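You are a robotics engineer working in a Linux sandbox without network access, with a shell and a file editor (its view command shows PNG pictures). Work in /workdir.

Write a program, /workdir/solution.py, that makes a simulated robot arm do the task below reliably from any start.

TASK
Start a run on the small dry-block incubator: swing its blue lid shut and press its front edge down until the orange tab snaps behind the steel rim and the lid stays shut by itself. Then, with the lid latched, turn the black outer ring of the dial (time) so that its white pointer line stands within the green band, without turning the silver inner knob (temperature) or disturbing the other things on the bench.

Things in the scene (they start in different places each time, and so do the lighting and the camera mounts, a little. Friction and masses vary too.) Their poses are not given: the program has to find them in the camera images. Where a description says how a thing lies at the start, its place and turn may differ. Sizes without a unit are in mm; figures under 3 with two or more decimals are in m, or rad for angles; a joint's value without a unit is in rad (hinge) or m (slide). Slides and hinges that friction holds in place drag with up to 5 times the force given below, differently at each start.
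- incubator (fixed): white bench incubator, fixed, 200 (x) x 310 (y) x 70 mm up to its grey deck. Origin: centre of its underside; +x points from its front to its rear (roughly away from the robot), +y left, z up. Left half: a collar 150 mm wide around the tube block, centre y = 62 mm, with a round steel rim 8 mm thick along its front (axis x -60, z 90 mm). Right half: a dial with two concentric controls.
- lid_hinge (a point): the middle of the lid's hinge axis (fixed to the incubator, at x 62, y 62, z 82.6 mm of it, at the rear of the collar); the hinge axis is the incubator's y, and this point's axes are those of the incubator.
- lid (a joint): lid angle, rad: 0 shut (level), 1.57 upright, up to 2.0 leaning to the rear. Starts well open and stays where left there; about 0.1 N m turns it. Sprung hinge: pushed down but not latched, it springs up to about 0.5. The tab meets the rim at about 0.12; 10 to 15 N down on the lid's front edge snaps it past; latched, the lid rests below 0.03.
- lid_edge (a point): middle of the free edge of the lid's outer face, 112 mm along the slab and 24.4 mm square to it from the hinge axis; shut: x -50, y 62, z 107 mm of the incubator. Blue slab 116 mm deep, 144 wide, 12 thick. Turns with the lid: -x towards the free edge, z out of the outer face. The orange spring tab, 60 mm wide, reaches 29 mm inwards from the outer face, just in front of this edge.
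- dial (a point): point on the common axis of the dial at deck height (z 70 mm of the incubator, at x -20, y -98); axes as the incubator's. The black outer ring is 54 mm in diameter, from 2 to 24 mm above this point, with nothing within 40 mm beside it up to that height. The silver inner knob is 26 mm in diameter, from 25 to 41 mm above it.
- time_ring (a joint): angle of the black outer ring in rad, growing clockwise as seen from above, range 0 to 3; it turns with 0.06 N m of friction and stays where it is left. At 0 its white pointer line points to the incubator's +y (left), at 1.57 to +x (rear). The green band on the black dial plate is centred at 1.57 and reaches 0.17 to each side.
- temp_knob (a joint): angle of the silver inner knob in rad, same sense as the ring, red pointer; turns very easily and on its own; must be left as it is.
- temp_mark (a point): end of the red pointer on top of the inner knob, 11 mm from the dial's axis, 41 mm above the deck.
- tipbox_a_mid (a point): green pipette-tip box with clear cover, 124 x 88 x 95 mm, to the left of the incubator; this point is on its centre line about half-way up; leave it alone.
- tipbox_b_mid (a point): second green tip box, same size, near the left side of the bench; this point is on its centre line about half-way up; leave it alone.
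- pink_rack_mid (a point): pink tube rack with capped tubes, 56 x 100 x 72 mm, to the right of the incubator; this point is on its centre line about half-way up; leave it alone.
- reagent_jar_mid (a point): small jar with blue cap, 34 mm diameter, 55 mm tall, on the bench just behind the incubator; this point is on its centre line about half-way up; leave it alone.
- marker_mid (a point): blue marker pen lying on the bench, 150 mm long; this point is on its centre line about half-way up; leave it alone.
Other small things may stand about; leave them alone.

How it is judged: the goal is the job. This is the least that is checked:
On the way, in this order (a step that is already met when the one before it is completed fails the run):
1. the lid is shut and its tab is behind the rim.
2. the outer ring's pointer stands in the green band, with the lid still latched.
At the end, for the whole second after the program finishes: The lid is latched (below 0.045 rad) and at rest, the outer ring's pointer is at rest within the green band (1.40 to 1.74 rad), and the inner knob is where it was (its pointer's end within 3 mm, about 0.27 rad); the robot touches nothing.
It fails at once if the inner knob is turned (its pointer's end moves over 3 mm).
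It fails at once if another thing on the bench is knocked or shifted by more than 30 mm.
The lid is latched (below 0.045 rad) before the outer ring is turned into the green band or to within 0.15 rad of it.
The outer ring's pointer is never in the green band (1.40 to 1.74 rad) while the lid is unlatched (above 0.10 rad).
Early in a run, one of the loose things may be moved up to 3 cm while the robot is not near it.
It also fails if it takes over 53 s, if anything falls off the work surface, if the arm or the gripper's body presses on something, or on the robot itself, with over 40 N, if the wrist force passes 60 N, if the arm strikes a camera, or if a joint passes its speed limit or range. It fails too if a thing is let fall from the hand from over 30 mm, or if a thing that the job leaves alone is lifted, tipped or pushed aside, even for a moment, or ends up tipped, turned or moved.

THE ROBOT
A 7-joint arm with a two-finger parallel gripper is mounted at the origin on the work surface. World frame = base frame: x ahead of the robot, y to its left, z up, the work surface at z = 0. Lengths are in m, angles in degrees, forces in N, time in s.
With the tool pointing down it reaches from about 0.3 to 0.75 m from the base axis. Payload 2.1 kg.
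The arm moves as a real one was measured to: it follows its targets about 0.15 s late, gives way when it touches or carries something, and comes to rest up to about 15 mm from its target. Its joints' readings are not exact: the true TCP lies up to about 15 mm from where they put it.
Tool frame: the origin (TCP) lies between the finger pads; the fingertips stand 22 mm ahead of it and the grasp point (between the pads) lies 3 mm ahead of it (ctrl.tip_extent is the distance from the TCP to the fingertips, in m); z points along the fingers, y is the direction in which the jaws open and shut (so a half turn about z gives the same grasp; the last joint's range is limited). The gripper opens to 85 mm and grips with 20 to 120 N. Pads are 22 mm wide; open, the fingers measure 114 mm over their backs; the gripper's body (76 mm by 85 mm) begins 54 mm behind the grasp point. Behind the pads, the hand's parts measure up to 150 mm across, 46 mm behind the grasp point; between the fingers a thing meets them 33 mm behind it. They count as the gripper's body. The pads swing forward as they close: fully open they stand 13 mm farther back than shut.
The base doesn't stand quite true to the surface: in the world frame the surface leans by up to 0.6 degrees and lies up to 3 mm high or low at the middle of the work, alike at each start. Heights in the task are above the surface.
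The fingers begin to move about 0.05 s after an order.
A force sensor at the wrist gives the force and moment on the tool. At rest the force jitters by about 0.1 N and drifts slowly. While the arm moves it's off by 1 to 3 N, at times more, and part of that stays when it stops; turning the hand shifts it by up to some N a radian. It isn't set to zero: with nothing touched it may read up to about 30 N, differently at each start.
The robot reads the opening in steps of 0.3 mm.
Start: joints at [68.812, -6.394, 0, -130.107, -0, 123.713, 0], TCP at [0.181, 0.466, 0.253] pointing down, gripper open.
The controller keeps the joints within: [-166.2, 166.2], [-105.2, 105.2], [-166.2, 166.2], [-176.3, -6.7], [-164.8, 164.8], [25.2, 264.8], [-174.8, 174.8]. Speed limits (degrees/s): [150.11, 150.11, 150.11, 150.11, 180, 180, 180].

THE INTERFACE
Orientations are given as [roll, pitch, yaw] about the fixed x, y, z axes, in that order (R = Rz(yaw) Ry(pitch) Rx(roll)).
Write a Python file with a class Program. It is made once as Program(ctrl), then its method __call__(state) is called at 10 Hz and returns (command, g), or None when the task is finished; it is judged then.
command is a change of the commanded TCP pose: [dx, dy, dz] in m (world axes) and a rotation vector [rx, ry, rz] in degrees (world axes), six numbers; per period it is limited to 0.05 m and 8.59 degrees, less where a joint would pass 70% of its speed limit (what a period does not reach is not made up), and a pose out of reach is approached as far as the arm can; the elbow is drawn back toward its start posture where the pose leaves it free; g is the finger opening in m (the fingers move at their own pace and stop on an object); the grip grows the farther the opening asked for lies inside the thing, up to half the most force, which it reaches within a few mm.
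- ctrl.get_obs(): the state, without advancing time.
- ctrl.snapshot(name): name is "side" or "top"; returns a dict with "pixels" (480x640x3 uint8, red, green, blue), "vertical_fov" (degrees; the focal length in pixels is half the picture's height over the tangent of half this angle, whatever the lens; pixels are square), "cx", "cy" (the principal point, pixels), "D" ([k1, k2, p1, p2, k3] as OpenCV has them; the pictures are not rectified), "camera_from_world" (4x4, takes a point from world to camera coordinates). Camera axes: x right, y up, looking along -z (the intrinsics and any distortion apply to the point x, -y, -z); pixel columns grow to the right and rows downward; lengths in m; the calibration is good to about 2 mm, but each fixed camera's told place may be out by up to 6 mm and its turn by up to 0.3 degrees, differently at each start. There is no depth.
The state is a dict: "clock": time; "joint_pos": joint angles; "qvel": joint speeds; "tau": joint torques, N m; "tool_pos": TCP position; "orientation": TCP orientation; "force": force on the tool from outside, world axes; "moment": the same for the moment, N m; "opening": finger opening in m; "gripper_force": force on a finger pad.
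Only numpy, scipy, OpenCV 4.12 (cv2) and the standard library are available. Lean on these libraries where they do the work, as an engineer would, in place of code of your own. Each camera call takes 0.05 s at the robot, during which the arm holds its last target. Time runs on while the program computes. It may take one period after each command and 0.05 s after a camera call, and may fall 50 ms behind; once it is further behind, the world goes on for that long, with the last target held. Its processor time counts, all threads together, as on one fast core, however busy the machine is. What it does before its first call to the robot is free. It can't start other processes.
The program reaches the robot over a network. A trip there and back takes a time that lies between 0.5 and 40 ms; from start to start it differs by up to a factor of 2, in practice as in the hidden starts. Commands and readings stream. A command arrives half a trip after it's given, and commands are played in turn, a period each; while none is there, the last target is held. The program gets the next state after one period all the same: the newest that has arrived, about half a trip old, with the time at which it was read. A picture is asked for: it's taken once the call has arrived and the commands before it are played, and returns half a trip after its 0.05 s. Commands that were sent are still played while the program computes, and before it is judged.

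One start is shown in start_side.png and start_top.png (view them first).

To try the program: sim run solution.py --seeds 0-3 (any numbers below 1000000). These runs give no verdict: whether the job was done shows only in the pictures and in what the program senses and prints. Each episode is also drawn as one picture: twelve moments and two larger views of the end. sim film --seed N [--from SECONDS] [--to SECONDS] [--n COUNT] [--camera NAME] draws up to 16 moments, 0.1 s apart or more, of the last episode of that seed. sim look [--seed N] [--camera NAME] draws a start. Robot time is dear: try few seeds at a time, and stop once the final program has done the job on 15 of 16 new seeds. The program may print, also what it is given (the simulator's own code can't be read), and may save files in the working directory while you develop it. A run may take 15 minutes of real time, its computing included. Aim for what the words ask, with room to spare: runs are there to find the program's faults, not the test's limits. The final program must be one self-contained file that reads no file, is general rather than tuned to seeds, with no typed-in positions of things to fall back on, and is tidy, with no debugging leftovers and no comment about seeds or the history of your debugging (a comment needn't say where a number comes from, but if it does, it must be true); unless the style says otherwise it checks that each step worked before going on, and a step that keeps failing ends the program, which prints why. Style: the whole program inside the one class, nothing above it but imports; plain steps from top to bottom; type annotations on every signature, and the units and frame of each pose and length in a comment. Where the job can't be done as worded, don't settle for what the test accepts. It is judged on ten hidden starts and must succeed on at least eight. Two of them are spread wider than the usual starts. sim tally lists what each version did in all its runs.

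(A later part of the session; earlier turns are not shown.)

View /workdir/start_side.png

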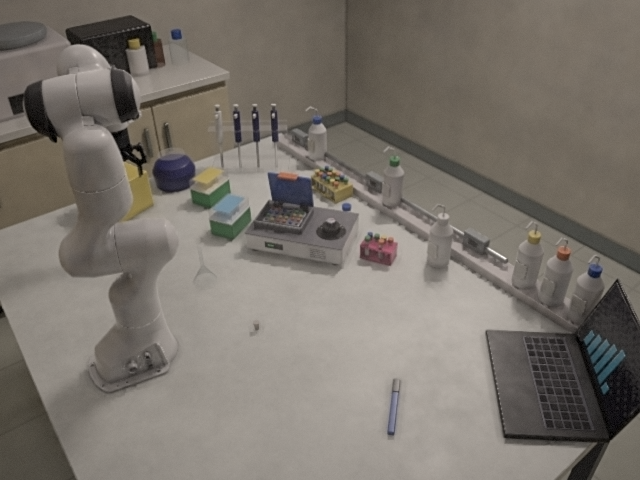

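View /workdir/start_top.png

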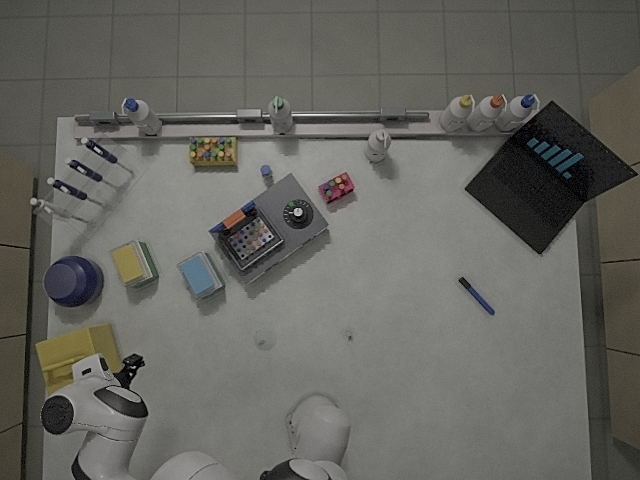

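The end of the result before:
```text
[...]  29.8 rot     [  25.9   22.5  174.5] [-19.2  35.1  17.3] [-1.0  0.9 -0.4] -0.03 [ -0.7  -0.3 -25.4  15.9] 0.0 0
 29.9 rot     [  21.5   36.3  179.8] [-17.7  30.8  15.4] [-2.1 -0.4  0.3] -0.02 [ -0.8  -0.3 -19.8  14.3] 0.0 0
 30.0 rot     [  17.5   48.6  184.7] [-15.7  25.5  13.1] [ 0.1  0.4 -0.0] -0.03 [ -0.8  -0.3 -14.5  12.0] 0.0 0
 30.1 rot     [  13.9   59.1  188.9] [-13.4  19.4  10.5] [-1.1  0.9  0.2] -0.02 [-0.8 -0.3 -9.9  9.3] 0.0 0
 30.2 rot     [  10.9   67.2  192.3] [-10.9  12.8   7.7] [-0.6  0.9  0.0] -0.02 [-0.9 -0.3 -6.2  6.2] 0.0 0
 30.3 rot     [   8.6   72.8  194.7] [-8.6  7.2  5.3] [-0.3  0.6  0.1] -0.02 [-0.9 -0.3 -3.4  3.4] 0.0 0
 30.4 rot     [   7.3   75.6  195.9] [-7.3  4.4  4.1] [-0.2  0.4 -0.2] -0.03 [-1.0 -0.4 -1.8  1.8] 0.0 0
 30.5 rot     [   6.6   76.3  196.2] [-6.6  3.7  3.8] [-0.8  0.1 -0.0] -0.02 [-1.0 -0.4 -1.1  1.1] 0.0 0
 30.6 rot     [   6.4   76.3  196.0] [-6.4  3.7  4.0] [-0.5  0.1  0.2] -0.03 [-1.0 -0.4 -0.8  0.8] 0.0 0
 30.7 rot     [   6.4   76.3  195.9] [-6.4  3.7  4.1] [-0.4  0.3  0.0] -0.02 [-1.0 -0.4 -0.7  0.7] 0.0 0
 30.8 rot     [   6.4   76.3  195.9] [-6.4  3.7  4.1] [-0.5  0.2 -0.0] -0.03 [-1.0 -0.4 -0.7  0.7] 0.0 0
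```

View /workdir/pics/film_15_1.png

```bash
cd /workdir; python3 -c "
import pickle,cv2,numpy as np
log,dial,yaw,pics=pickle.load(open('data/x_4754.pkl','rb'))
cv2.imwrite('/tmp/T.png',np.vstack([np.hstack([cv2.resize(p['pixels'][120:360,150:420,::-1].astype('uint8'),None,fx=3,fy=3,interpolation=cv2.INTER_CUBIC) for p in q]) for q in pics]))"; sim film --seed 1 --from 22.5 --to 25 --n 4
```

View /tmp/T.png

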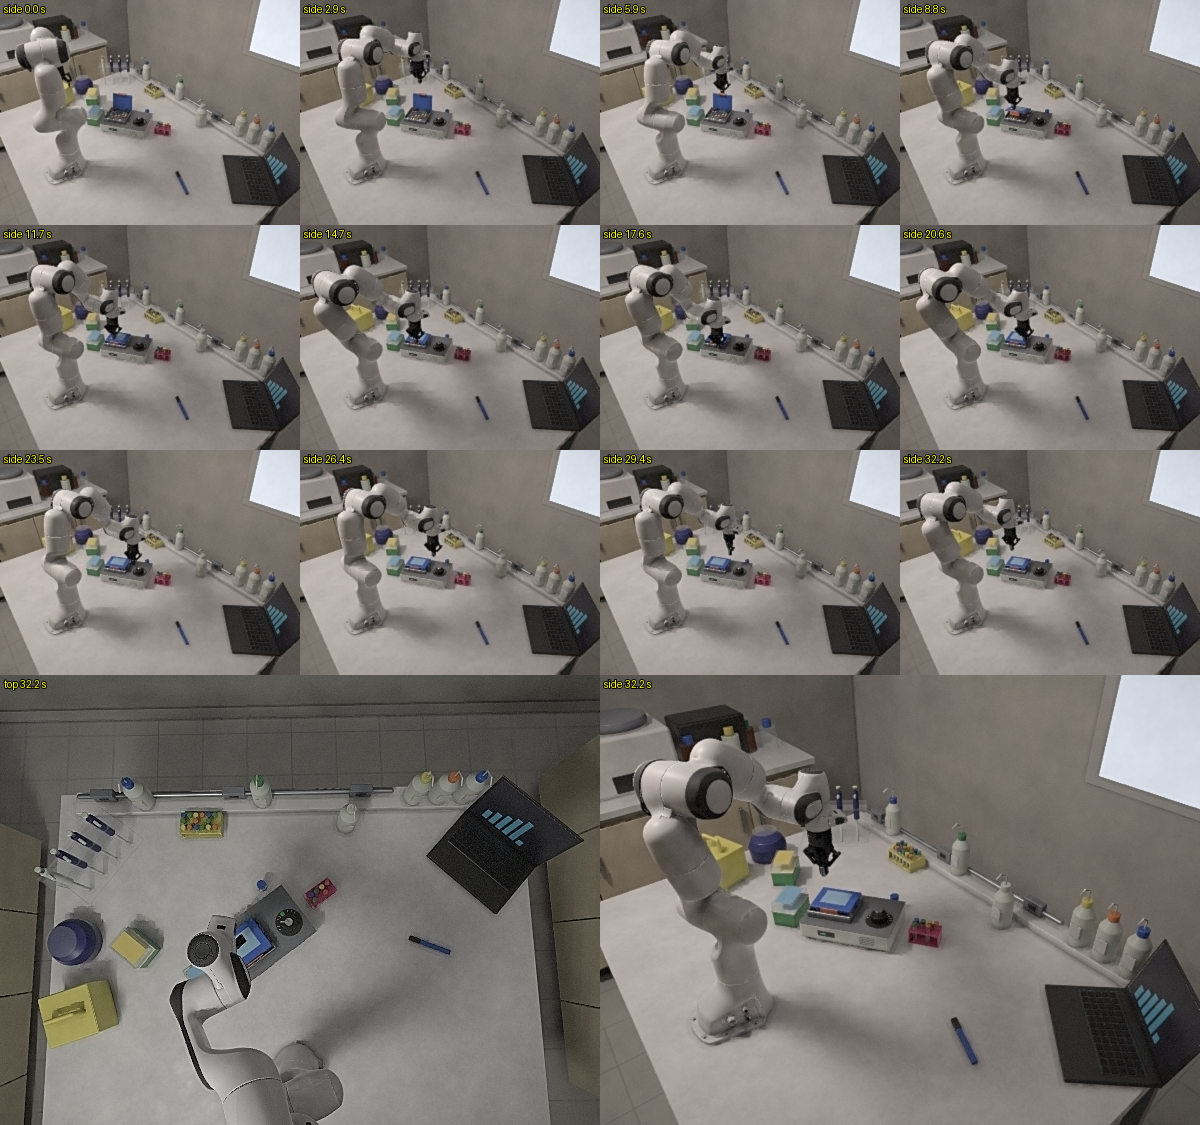

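```text
picture: /workdir/pics/part_0_1.png
```

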